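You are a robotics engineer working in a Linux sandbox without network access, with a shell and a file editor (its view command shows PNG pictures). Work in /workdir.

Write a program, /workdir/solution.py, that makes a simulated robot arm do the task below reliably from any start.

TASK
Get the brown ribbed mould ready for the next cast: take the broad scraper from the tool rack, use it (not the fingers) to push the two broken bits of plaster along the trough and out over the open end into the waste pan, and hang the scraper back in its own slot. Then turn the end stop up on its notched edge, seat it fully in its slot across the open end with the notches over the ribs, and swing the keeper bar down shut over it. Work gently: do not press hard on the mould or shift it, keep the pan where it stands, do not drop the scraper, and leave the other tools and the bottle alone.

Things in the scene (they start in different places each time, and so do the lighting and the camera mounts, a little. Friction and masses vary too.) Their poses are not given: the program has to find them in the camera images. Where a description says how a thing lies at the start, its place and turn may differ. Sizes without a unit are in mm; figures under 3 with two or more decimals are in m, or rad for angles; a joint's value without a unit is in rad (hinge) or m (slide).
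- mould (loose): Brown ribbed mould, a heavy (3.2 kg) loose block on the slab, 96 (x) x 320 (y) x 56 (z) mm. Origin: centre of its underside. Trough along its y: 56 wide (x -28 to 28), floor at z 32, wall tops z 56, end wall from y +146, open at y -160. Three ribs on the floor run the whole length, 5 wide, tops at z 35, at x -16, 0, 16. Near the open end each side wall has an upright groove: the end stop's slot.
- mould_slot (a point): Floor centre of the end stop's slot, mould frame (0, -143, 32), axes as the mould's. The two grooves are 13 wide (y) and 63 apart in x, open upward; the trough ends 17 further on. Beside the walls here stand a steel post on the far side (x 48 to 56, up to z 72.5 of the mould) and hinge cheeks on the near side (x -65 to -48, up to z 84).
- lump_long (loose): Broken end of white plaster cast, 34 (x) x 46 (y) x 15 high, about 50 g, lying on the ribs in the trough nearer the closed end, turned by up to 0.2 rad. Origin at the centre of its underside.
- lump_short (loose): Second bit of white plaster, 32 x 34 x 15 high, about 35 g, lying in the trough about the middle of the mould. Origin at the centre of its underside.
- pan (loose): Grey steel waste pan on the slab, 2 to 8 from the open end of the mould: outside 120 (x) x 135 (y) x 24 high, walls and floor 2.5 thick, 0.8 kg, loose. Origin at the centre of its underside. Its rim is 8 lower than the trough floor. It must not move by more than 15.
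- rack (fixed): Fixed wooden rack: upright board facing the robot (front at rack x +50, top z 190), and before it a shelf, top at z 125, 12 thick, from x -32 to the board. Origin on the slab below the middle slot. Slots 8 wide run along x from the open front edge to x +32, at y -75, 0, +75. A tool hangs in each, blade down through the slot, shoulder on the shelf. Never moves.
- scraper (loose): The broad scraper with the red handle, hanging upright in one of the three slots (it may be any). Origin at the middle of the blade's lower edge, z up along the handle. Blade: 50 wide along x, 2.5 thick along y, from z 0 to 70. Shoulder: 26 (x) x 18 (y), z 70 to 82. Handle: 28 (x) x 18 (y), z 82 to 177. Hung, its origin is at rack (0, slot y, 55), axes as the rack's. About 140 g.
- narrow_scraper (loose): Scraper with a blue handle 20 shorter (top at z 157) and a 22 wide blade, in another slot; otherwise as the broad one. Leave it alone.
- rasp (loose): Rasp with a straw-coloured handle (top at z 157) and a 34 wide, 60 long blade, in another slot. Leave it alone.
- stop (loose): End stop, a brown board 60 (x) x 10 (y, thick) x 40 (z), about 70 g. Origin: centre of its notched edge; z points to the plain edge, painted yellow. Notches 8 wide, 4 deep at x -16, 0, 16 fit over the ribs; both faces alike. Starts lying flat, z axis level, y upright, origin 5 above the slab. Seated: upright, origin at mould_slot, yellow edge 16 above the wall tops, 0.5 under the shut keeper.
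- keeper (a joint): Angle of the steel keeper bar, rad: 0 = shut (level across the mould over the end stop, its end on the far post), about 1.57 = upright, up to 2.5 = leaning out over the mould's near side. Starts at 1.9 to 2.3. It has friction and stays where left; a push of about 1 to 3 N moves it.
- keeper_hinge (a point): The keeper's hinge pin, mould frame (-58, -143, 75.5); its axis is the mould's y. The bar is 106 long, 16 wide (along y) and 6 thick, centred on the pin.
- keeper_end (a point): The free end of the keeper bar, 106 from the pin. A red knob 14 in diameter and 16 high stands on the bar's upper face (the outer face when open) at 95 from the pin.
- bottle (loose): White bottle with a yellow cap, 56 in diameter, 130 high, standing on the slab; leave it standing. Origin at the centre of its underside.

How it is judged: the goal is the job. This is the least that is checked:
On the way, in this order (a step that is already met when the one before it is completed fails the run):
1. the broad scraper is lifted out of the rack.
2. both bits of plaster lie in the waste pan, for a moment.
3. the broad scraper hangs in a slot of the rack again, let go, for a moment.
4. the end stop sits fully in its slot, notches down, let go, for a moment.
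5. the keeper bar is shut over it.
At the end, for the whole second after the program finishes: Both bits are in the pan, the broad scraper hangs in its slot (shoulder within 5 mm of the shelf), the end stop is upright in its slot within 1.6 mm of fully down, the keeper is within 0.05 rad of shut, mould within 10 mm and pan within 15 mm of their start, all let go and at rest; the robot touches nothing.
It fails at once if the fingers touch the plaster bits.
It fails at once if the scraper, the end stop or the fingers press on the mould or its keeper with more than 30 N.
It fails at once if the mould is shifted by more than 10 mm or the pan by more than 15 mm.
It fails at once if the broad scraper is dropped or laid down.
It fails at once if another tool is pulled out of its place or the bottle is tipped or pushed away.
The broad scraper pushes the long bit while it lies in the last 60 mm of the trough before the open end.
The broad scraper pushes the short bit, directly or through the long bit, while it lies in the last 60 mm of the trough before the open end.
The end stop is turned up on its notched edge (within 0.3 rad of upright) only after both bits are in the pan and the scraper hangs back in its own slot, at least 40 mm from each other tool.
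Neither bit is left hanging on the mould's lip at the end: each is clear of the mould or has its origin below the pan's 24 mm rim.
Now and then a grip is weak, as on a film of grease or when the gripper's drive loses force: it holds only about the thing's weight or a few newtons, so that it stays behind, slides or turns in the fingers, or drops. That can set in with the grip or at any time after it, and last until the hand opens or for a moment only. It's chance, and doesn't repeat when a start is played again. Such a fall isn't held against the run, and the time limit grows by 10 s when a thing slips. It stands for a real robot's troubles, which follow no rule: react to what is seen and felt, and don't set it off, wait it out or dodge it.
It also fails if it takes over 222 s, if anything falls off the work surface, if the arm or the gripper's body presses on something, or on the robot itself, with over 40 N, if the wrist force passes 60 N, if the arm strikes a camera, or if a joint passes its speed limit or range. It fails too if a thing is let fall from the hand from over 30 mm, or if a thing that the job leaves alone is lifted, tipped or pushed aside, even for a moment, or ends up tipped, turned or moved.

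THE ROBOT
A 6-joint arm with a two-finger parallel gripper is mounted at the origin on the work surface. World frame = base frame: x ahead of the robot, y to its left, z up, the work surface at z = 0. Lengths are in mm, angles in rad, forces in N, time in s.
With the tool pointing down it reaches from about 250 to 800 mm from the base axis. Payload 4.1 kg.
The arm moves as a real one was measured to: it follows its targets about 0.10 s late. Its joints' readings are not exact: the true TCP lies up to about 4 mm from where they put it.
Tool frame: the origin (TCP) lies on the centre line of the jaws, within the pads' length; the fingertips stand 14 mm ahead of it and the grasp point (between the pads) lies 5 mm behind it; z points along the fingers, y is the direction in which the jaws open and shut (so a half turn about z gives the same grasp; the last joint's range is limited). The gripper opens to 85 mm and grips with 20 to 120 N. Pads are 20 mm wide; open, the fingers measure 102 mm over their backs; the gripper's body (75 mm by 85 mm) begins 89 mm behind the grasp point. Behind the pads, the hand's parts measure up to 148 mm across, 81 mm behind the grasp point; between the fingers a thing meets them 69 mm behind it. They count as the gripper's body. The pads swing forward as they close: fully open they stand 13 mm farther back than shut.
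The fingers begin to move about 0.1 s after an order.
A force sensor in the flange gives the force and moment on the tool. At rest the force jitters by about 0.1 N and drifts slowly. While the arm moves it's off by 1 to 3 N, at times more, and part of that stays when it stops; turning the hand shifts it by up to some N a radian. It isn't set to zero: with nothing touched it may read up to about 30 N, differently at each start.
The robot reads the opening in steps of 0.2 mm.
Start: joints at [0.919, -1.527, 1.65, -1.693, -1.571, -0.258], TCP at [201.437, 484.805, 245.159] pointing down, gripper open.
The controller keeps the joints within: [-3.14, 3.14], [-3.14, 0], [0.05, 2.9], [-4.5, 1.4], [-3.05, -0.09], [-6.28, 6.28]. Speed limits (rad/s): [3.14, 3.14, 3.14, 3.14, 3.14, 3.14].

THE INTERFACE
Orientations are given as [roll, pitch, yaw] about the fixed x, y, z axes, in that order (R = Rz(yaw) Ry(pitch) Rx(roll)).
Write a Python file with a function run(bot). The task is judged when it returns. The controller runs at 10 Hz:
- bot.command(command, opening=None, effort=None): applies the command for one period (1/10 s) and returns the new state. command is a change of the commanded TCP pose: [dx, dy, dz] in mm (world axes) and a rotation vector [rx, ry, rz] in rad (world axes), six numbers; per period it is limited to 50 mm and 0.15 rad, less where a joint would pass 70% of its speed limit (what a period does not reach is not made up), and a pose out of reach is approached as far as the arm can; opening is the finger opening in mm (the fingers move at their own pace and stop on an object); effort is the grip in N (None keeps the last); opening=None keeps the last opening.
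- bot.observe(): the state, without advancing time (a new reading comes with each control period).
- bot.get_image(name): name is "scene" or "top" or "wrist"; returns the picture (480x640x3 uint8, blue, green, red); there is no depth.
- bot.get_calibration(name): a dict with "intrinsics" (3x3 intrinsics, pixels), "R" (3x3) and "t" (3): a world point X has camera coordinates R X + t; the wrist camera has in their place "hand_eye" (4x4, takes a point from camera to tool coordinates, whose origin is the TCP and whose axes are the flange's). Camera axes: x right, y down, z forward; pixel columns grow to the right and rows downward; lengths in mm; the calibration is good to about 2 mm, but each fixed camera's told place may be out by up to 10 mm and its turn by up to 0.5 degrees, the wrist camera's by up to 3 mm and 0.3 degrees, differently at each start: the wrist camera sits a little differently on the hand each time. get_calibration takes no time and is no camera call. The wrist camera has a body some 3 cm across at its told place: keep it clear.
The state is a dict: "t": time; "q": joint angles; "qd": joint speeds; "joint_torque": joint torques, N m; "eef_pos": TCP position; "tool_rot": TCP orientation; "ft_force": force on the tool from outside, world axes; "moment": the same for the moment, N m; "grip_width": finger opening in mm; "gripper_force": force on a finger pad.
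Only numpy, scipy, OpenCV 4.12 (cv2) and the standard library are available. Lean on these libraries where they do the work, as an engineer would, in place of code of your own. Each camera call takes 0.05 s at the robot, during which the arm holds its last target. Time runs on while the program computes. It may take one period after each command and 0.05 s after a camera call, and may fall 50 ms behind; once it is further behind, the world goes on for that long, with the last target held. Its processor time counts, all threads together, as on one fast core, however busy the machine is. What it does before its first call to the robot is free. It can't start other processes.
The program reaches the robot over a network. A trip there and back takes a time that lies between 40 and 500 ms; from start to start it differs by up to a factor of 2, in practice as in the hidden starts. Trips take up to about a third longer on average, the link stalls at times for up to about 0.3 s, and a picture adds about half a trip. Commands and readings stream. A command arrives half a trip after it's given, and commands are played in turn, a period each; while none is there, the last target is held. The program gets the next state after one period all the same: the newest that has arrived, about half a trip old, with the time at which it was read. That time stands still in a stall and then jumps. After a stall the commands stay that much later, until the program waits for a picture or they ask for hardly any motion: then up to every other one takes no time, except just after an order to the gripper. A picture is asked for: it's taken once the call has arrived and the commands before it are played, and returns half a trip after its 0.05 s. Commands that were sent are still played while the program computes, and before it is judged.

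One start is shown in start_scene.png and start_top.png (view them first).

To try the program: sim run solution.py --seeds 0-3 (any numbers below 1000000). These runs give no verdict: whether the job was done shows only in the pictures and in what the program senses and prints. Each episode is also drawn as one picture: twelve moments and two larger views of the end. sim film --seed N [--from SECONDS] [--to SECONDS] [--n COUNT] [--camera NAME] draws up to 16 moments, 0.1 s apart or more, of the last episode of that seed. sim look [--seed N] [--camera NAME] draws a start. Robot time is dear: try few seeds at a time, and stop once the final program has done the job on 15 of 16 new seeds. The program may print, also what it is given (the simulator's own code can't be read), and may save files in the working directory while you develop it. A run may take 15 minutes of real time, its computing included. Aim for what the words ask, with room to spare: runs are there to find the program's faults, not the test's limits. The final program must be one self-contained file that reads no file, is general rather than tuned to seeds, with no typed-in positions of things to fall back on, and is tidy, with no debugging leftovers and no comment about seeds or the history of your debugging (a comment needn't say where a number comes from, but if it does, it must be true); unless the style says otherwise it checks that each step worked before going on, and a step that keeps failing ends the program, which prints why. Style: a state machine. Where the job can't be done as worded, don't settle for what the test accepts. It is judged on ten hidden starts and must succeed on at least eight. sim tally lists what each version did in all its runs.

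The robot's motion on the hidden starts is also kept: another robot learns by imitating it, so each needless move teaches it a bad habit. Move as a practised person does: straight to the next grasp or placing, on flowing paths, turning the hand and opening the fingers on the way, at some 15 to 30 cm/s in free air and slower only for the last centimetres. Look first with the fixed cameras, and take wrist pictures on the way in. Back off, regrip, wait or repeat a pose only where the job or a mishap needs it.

View /workdir/start_scene.png

View /workdir/start_top.png

```bash
cd /workdir; ls -la; sim --help; sim run --help; sim look --help; sim film --help; nproc; python3 -V
```

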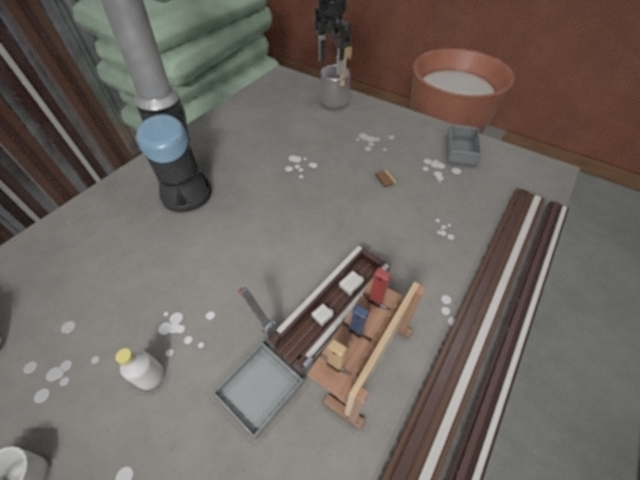

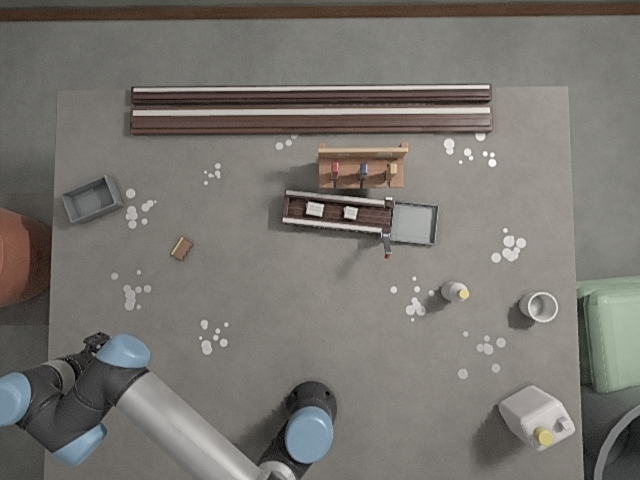

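```text
total 792
drwxr-xr-x  3 agent agent   4096 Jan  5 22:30 .
drwxr-xr-x 23 root  root    4096 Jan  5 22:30 ..
drwxr-xr-x  2 agent agent   4096 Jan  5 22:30 pics
-rw-r--r--  1 agent agent 388332 Jan  1  1970 start_scene.png
-rw-r--r--  1 agent agent 406182 Jan  1  1970 start_top.png
usage: sim [-h] {run,look,film,tally} ...

positional arguments:
  {run,look,film,tally}

options:
  -h, --help            show this help message and exit
usage: sim run [-h] [--seeds SEEDS] [--film] program

positional arguments:
  program

options:
  -h, --help     show this help message and exit
  --seeds SEEDS
  --film
usage: sim look [-h] [--seed SEED] [--camera CAMERA]

options:
  -h, --help       show this help message and exit
  --seed SEED
  --camera CAMERA
usage: sim film [-h] [--seed SEED] [--from START] [--to STOP] [--n N]
                [--camera CAMERA]

options:
  -h, --help       show this help message and exit
  --seed SEED
  --from START
  --to STOP
  --n N
  --camera CAMERA
4
Python 3.13.15
```

```bash
cd /workdir; mkdir -p d; cat > grab.py <<'E'
import numpy as np, cv2, pickle, time, os
def run(bot):
    s=bot.observe()
    D={'s':s}
    for n in ['scene','top','wrist']:
        D[n]=bot.get_image(n); D[n+'_c']=bot.get_calibration(n)
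        print(n,bot.observe()['t'],D[n+'_c'])
    print(s)
    import hashlib
    h=hashlib.md5(D['top'].tobytes()).hexdigest()[:6]
    print('ID',h, os.getcwd())
    pickle.dump(D,open('d/start_%s.pkl'%h,'wb'))
E
sim run grab.py --seeds 0-7 > grab.log; head -60 grab.log; grep -E "ID|seed" grab.log; ls d pics; sim look --seed 1; sim tally
```

```text
seed 0: ran (1.97 s)
  peaks (forces smoothed over 0.04 s; joint_speed as a share of its limit): {'wrist_N': 0.04, 'joint_speed': 0.0}
  printed:
    scene 0.1667 {'intrinsics': array([[344.63627553,   0.        , 320.25794677],
           [  0.        , 344.63627553, 240.23391387],
           [  0.        ,   0.        ,   1.        ]]), 'R': array([[ 8.16298953e-01,  5.77629313e-01,  6.28878051e-04],
           [ 4.67246412e-01, -6.59666248e-01, -5.88660541e-01],
           [-3.39612734e-01,  4.80816824e-01, -8.08380092e-01]]), 't': array([-388.54292905, -176.83482258, 1058.91362107])}
    top 0.4083 {'intrinsics': array([[414.44733208,   0.        , 318.54916552],
           [  0.        , 414.44733208, 239.03408837],
           [  0.        ,   0.        ,   1.        ]]), 'R': array([[-0.01019761, -0.99994634,  0.00182163],
           [-0.99775106,  0.01005449, -0.06627016],
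           [ 0.06624829, -0.00249333, -0.99780005]]), 't': array([ -33.10168116,  516.87540828, 1231.24591836])}
    wrist 0.6167 {'intrinsics': array([[428.96451139,   0.        , 319.33143041],
           [  0.        , 428.96451139, 236.93569423],
           [  0.        ,   0.        ,   1.        ]]), 'hand_eye': array([[ 1.90704399e-04, -9.67047331e-01, -2.54596590e-01,
             7.73056368e+01],
           [ 9.99999457e-01,  4.45250973e-04, -9.42174710e-04,
            -2.20728722e+00],
           [ 1.02448692e-03, -2.54596273e-01,  9.67046890e-01,
            -1.73703139e+02],
           [ 0.00000000e+00,  0.00000000e+00,  0.00000000e+00,
             1.00000000e+00]])}
    {'t': 0.0, 'q': array([ 0.918888, -1.527108,  1.649616, -1.6932  , -1.5708  , -0.25812 ]), 'qd': array([ 1.03155152e-03, -6.44531799e-04, -2.28646925e-03, -1.18619027e-03,
           -1.80753532e-03, -3.64446202e-05]), 'joint_torque': array([ 2.65425200e-02, -2.48054554e+01, -2.29552984e+01, -2.54470830e+00,
           -4.34324051e-03,  1.28718698e-02]), 'eef_pos': array([201.43951738, 484.79733659, 245.15493852]), 'tool_rot': array([-3.14156957e+00,  1.01808248e-04,  1.17700800e+00]), 'ft_force': array([  6.08229186,  11.57783337, -19.38570453]), 'moment': array([ 0.27745008, -0.35452829, -0.12404707]), 'gripper_force': 0.0, 'grip_width': 85.491}
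    ID 43fa06 /workdir
seed 1: ran (1.85 s)
  peaks (forces smoothed over 0.04 s; joint_speed as a share of its limit): {'wrist_N': 0.04, 'joint_speed': 0.0}
  printed:
    scene 0.1417 {'intrinsics': array([[344.63627553,   0.        , 320.25794677],
           [  0.        , 344.63627553, 240.23391387],
           [  0.        ,   0.        ,   1.        ]]), 'R': array([[ 0.82957961,  0.55833099,  0.00801069],
           [ 0.43744129, -0.6409091 , -0.63077781],
           [-0.34704867,  0.52678462, -0.77592215]]), 't': array([-404.03750772, -156.56999525, 1038.08377495])}
    top 0.325 {'intrinsics': array([[414.44733208,   0.        , 318.54916552],
           [  0.        , 414.44733208, 239.03408837],
           [  0.        ,   0.        ,   1.        ]]), 'R': array([[-0.02000642, -0.99978783, -0.00490311],
           [-0.99686709,  0.02032284, -0.0764394 ],
           [ 0.07652282,  0.00335847, -0.99706217]]), 't': array([  -8.63020978,  508.43454973, 1245.57153702])}
    wrist 0.5083 {'intrinsics': array([[428.96451139,   0.        , 319.33143041],
           [  0.        , 428.96451139, 236.93569423],
           [  0.        ,   0.        ,   1.        ]]), 'hand_eye': array([[ 1.90704399e-04, -9.67047331e-01, -2.54596590e-01,
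             7.73058663e+01],
           [ 9.99999457e-01,  4.45250973e-04, -9.42174710e-04,
            -2.20974702e+00],
           [ 1.02448692e-03, -2.54596273e-01,  9.67046890e-01,
            -1.73700081e+02],
           [ 0.00000000e+00,  0.00000000e+00,  0.00000000e+00,
             1.00000000e+00]])}
    {'t': 0.0, 'q': array([ 0.9189  , -1.527096,  1.649604, -1.693212, -1.5708  , -0.258096]), 'qd': array([-0.00053537,  0.00046004, -0.00195227, -0.00033745,  0.00255273,
            0.00194066]), 'joint_torque': array([  0.03351662, -24.8476278 , -22.9393811 ,  -2.53993223,
             0.03119524,   0.02995651]), 'eef_pos': array([201.43893531, 484.80661377, 245.1559154 ]), 'tool_rot': array([-3.14157264e+00,  9.02062690e-05,  1.17699600e+00]), 'ft_force': array([  1.69309669, -11.11757729,  -5.00102701]), 'moment': array([-0.1152763 ,  0.04885224, -0.13842549]), 'gripper_force': 0.0, 'grip_width': 85.491}
    ID 964d73 /workdir
seed 2: ran (1.86 s)
  peaks (forces smoothed over 0.04 s; joint_speed as a share of its limit): {'wrist_N': 0.04, 'joint_speed': 0.0}
  printed:
    scene 0.1333 {'intrinsics': array([[344.63627553,   0.        , 320.25794677],
           [  0.        , 344.63627553, 240.23391387],
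           [  0.        ,   0.        ,   1.        ]]), 'R': array([[ 0.80638255,  0.5912775 , -0.01175172],
seed 0: ran (1.97 s)
    ID 43fa06 /workdir
seed 1: ran (1.85 s)
    ID 964d73 /workdir
seed 2: ran (1.86 s)
    ID 4364e7 /workdir
seed 3: ran (1.95 s)
    ID 69ed8f /workdir
seed 4: ran (1.82 s)
    ID 971069 /workdir
seed 5: ran (2.14 s)
    ID 8df4eb /workdir
seed 6: ran (1.98 s)
    ID 3dbd82 /workdir
seed 7: ran (1.92 s)
    ID fc90a5 /workdir
d:
start_3dbd82.pkl
start_4364e7.pkl
start_43fa06.pkl
start_69ed8f.pkl
start_8df4eb.pkl
start_964d73.pkl
start_971069.pkl
start_fc90a5.pkl

pics:
picture: /workdir/pics/look_1.png
version 1, grab.py: 8 runs, on seeds 0-7; peak wrist force 0 N, highest fall 0 mm, largest shift of a thing to be left alone 0 mm
The program as it stands hasn't run.
```

```bash
cd /workdir; i=0; for h in 43fa06 964d73 4364e7 69ed8f 971069 8df4eb 3dbd82 fc90a5; do mv d/start_$h.pkl d/s$i.pkl; i=$((i+1)); done
cat > u.py <<'E'
import numpy as np, cv2, pickle
def load(i): return pickle.load(open('d/s%d.pkl'%i,'rb'))
def ortho(img,c,z,x0=150,x1=800,y0=-520,y1=520,r=1.0):
    xs=np.arange(x1,x0,-r); ys=np.arange(y1,y0,-r)
    Y,X=np.meshgrid(ys,xs); P=np.stack([X,Y,np.full_like(X,z)],-1)
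    p=(P@c['R'].T+c['t'])@c['intrinsics'].T
    return cv2.remap(img,(p[...,0]/p[...,2]).astype('f'),(p[...,1]/p[...,2]).astype('f'),cv2.INTER_CUBIC)
E
python3 -c "
from u import *
for cam in ['top','scene']:
  im=[ortho(load(i)[cam],load(i)[cam+'_c'],0,r=1.1) if cam=='top' else load(i)[cam] for i in range(8)]
  cv2.imwrite('pics/%s.png'%cam,np.vstack([np.hstack(im[i:i+2]) for i in range(0,8,2)]))
for i in range(8):
  D=load(i); print([(-D[c]['R'].T@D[c]['t']).round() for c in ['scene_c','top_c']])
cv2.imwrite('pics/w.png',np.hstack([load(0)['wrist'],load(1)['wrist']]))
"
```

View /workdir/pics/top.png

View /workdir/pics/scene.png

View /workdir/pics/w.png

```text
[array([ 759., -401.,  752.]), array([ 434.,  -35., 1263.])]
[array([ 764., -422.,  710.]), array([ 411.,  -23., 1281.])]
[array([ 777., -392.,  734.]), array([ 426.,   -8., 1291.])]
[array([ 778., -407.,  736.]), array([ 439.,  -25., 1291.])]
[array([ 775., -383.,  739.]), array([ 413.,  -37., 1282.])]
[array([ 768., -411.,  736.]), array([ 423.,  -13., 1271.])]
[array([ 762., -404.,  744.]), array([ 449.,  -38., 1276.])]
[array([ 753., -415.,  711.]), array([ 407.,  -35., 1266.])]
```

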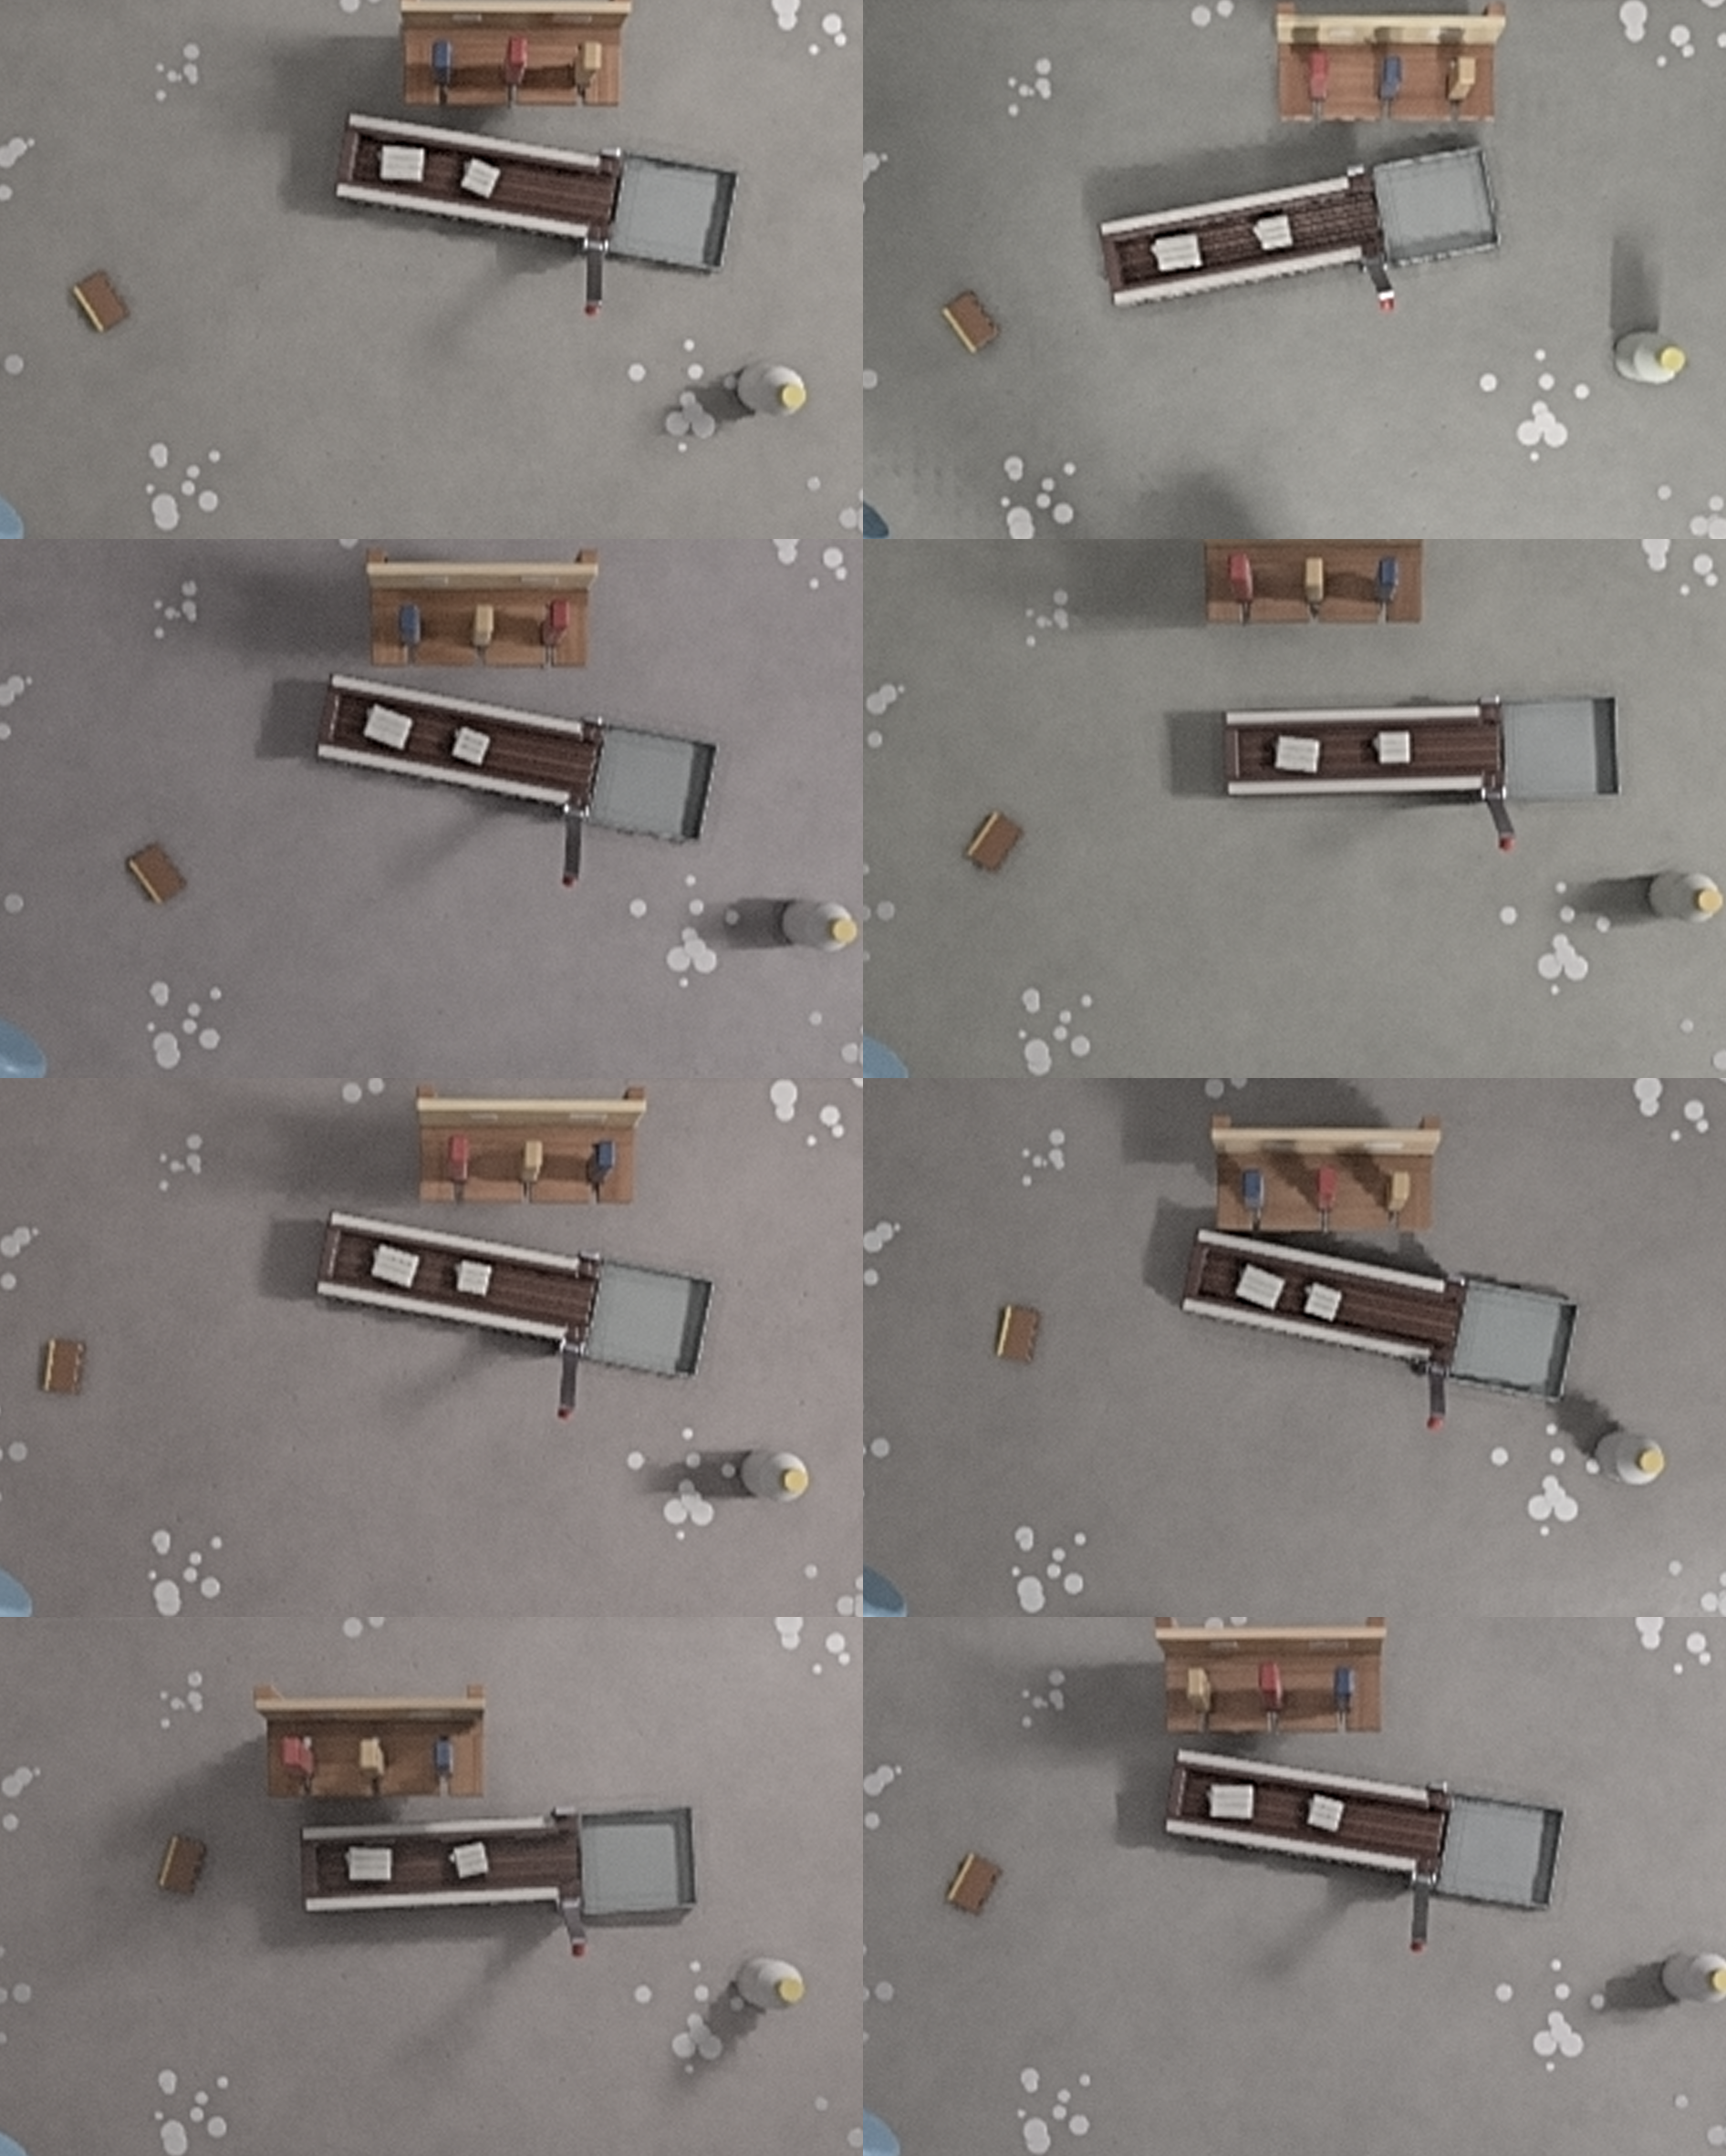

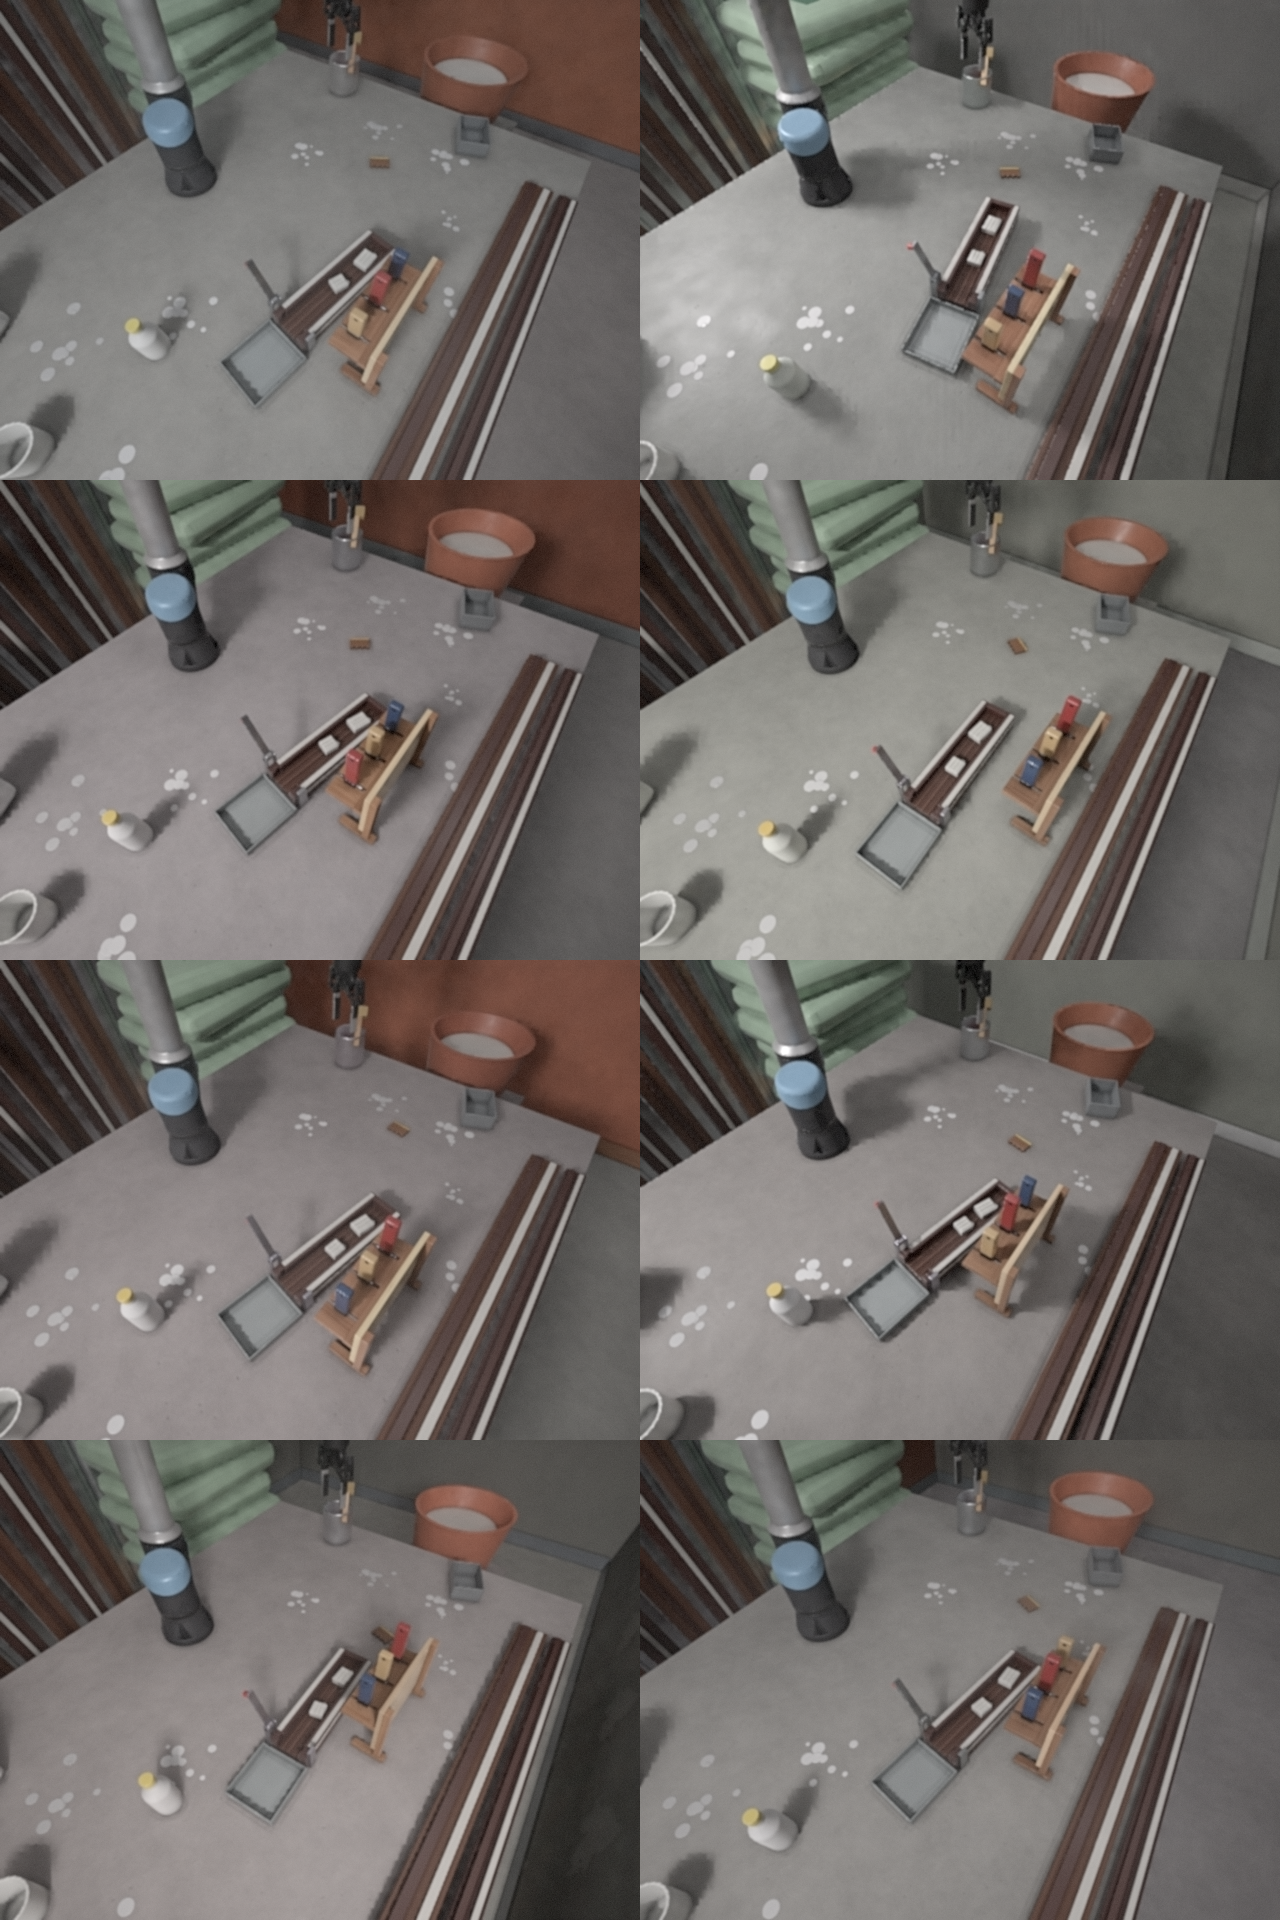

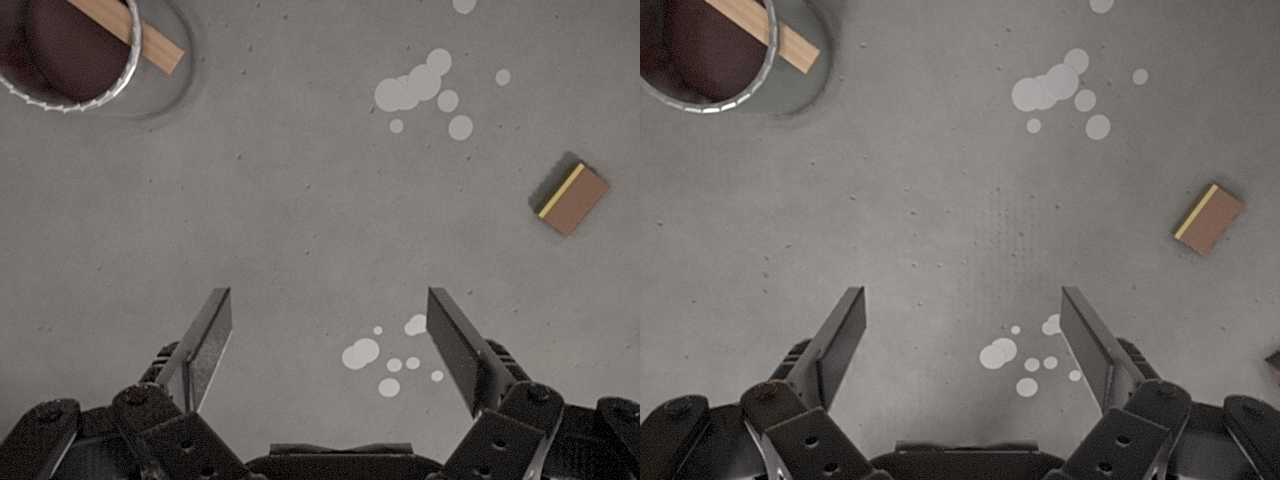

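```bash
cd /workdir; cat > base.py <<'E'
import numpy as np, cv2
from scipy.spatial.transform import Rotation as Rot
def pose(p=(0,0,0),R=None):
    T=np.eye(4); T[:3,3]=p
    if R is not None: T[:3,:3]=R
    return T
def rot(axis,a): return Rot.from_euler(axis,a).as_matrix()
inv=np.linalg.inv
def apply(T,P): return np.asarray(P,float)@T[:3,:3].T+T[:3,3]
DH=[(162.5,0,np.pi/2),(0,-425,0),(0,-392.2,0),(133.3,0,np.pi/2),(99.7,0,-np.pi/2),(99.6,0,0)]
def fk(q):
    T=pose(R=rot('z',np.pi)); out=[T]
    for a,(d,l,al) in zip(q,DH):
        T=T@pose((0,0,d),rot('z',a))@pose((l,0,0),rot('x',al)); out.append(T)
    return out
class View:
    def __init__(s,img,K,T): s.img=img; s.K=K; s.T=T; s.Ti=inv(T)
    def project(s,P):
        p=apply(s.Ti,P)@s.K.T; return p[...,:2]/p[...,2:]
    def plan(s,F,xr,yr,step):
        X,Y=np.meshgrid(np.arange(*xr,step),np.arange(*yr,step))
        uv=s.project(apply(F,np.stack([X,Y,0*X],-1))).astype('f')
        return cv2.remap(s.img,uv,None,cv2.INTER_LINEAR,borderMode=cv2.BORDER_REPLICATE)
def fixed(img,c): return View(img,c['intrinsics'],inv(pose(c['t'],c['R'])))
def match(view,z,patches,yaws,half,step=3.):
    xr,yr=(150,860),(-560,560)
    im=view.plan(pose((0,0,z)),xr,yr,step).astype('f'); im/=np.median(im.reshape(-1,3),0)
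    feat=lambda a: np.dstack([a.mean(2),3*(a[...,2]-a[...,0])])
    im=feat(im); best=(-1,)
    X,Y=np.meshgrid(np.arange(-half[0],half[0]+1,step),np.arange(-half[1],half[1]+1,step))
    for a in yaws:
        x=X*np.cos(a)+Y*np.sin(a); y=-X*np.sin(a)+Y*np.cos(a)
        t=np.ones(X.shape+(3,),'f')
        for x0,x1,y0,y1,c in patches: t[(x>=x0)&(x<=x1)&(y>=y0)&(y<=y1)]=c
        r=cv2.matchTemplate(im,feat(t),cv2.TM_CCOEFF_NORMED); _,v,_,l=cv2.minMaxLoc(r)
        if v>best[0]: best=(v,xr[0]+l[0]*step+half[0],yr[0]+l[1]*step+half[1],a)
    return best
MP=[(-48,48,-160,160,(.42,.43,.58)),(-48,-33,-130,160,(1.4,)*3),(33,48,-130,160,(1.4,)*3)]
RP=[(-32,50,-115,115,(.6,.75,1.05)),(60,80,-120,120,(.9,1.15,1.35))]
def stop0(v):
    im=v.plan(pose((0,0,10)),(200,700),(100,560),1.5).astype('f'); im/=np.median(im.reshape(-1,3),0)
    s=(im[...,2]-im[...,0]); n,l,st,c=cv2.connectedComponentsWithStats((s>.18).astype('u1'))
    for i in range(1,n):
        P=np.argwhere(l==i)[:,::-1]; (cx,cy),(w,h),a=cv2.minAreaRect(P)
        if abs(max(w,h)*1.5-61)<9 and abs(min(w,h)*1.5-42)<9:
            a=np.radians(a)+(np.pi/2 if w>h else 0); d=np.array([np.cos(a),np.sin(a)])
            g=im[l==i][:,1]; 
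            if ((P-P.mean(0))@d*(g-g.mean())).sum()<0: d=-d
            return np.array([200+cx*1.5,100+cy*1.5]),d
E
python3 -c "
from base import *; from u import load; import time
D=load(0); s=D['s']; T=pose(s['eef_pos'],rot('xyz',s['tool_rot'])); print((inv(fk(s['q'])[-1])@T).round(3))
for i in range(8):
  D=load(i); v=fixed(D['top'],D['top_c']); t=time.time()
  print(np.round(match(v,56,MP,np.arange(-.4,.41,.04),(114,180)),2),np.round(match(v,125,RP,np.arange(-.2,.21,.04),(99,141)),2),stop0(v),time.time()-t)
im=[cv2.resize(load(i)['wrist'][270:350,180:480],None,fx=3,fy=3,interpolation=cv2.INTER_CUBIC) for i in range(8)]
cv2.imwrite('pics/w.png',np.vstack([np.hstack(im[i:i+2]) for i in range(0,8,2)]))
"
```

View /workdir/pics/w.png

```text
[[  0.      1.     -0.     -0.651]
 [ -1.      0.      0.     -0.277]
 [  0.      0.      1.    194.402]
 [  0.      0.      0.      1.   ]]
[ 4.50e-01  5.79e+02 -5.90e+01 -1.60e-01] [ 6.60e-01  6.87e+02 -9.20e+01  0.00e+00] (array([435.39709473, 397.57671356]), array([-0.54075764,  0.84117844])) 0.1836097240447998
[6.30e-01 5.07e+02 6.10e+01 2.00e-01] [   0.76  666.   -104.      0.  ] (array([411.49084473, 388.99343872]), array([-0.58549057,  0.81067922])) 0.17576837539672852
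[ 5.10e-01  5.49e+02 -3.80e+01 -2.00e-01] [  0.7 660.  -56.    0. ] (array([396.23648834, 330.33109283]), array([-0.58817166,  0.80873611])) 0.1747903823852539
[ 6.70e-01  5.43e+02 -8.30e+01  4.00e-02] [ 6.50e-01  7.08e+02 -2.30e+01  0.00e+00] (array([436.47782898, 360.40989685]), array([0.56468391, 0.82530726])) 0.17898011207580566
[ 4.90e-01  5.52e+02 -3.50e+01 -2.00e-01] [   0.72  663.   -110.      0.  ] (array([452.61154938, 442.39234924]), array([0.12403472, 0.99227788])) 0.17388653755187988
[ 4.50e-01  5.31e+02 -3.50e+01 -2.00e-01] [ 5.90e-01  6.33e+02 -3.50e+01  0.00e+00] (array([491.75002289, 333.25002289]), array([0.24253556, 0.97014252])) 0.17650294303894043
[3.90e-01 6.45e+02 9.40e+01 4.00e-02] [  0.63 603.    58.     0.  ] None 0.17412114143371582
[ 5.40e-01  5.58e+02 -2.00e+01 -1.60e-01] [6.60e-01 6.75e+02 1.90e+01 0.00e+00] (array([478.50376129, 385.93223572]), array([0.46574644, 0.88491822])) 0.18072247505187988
```

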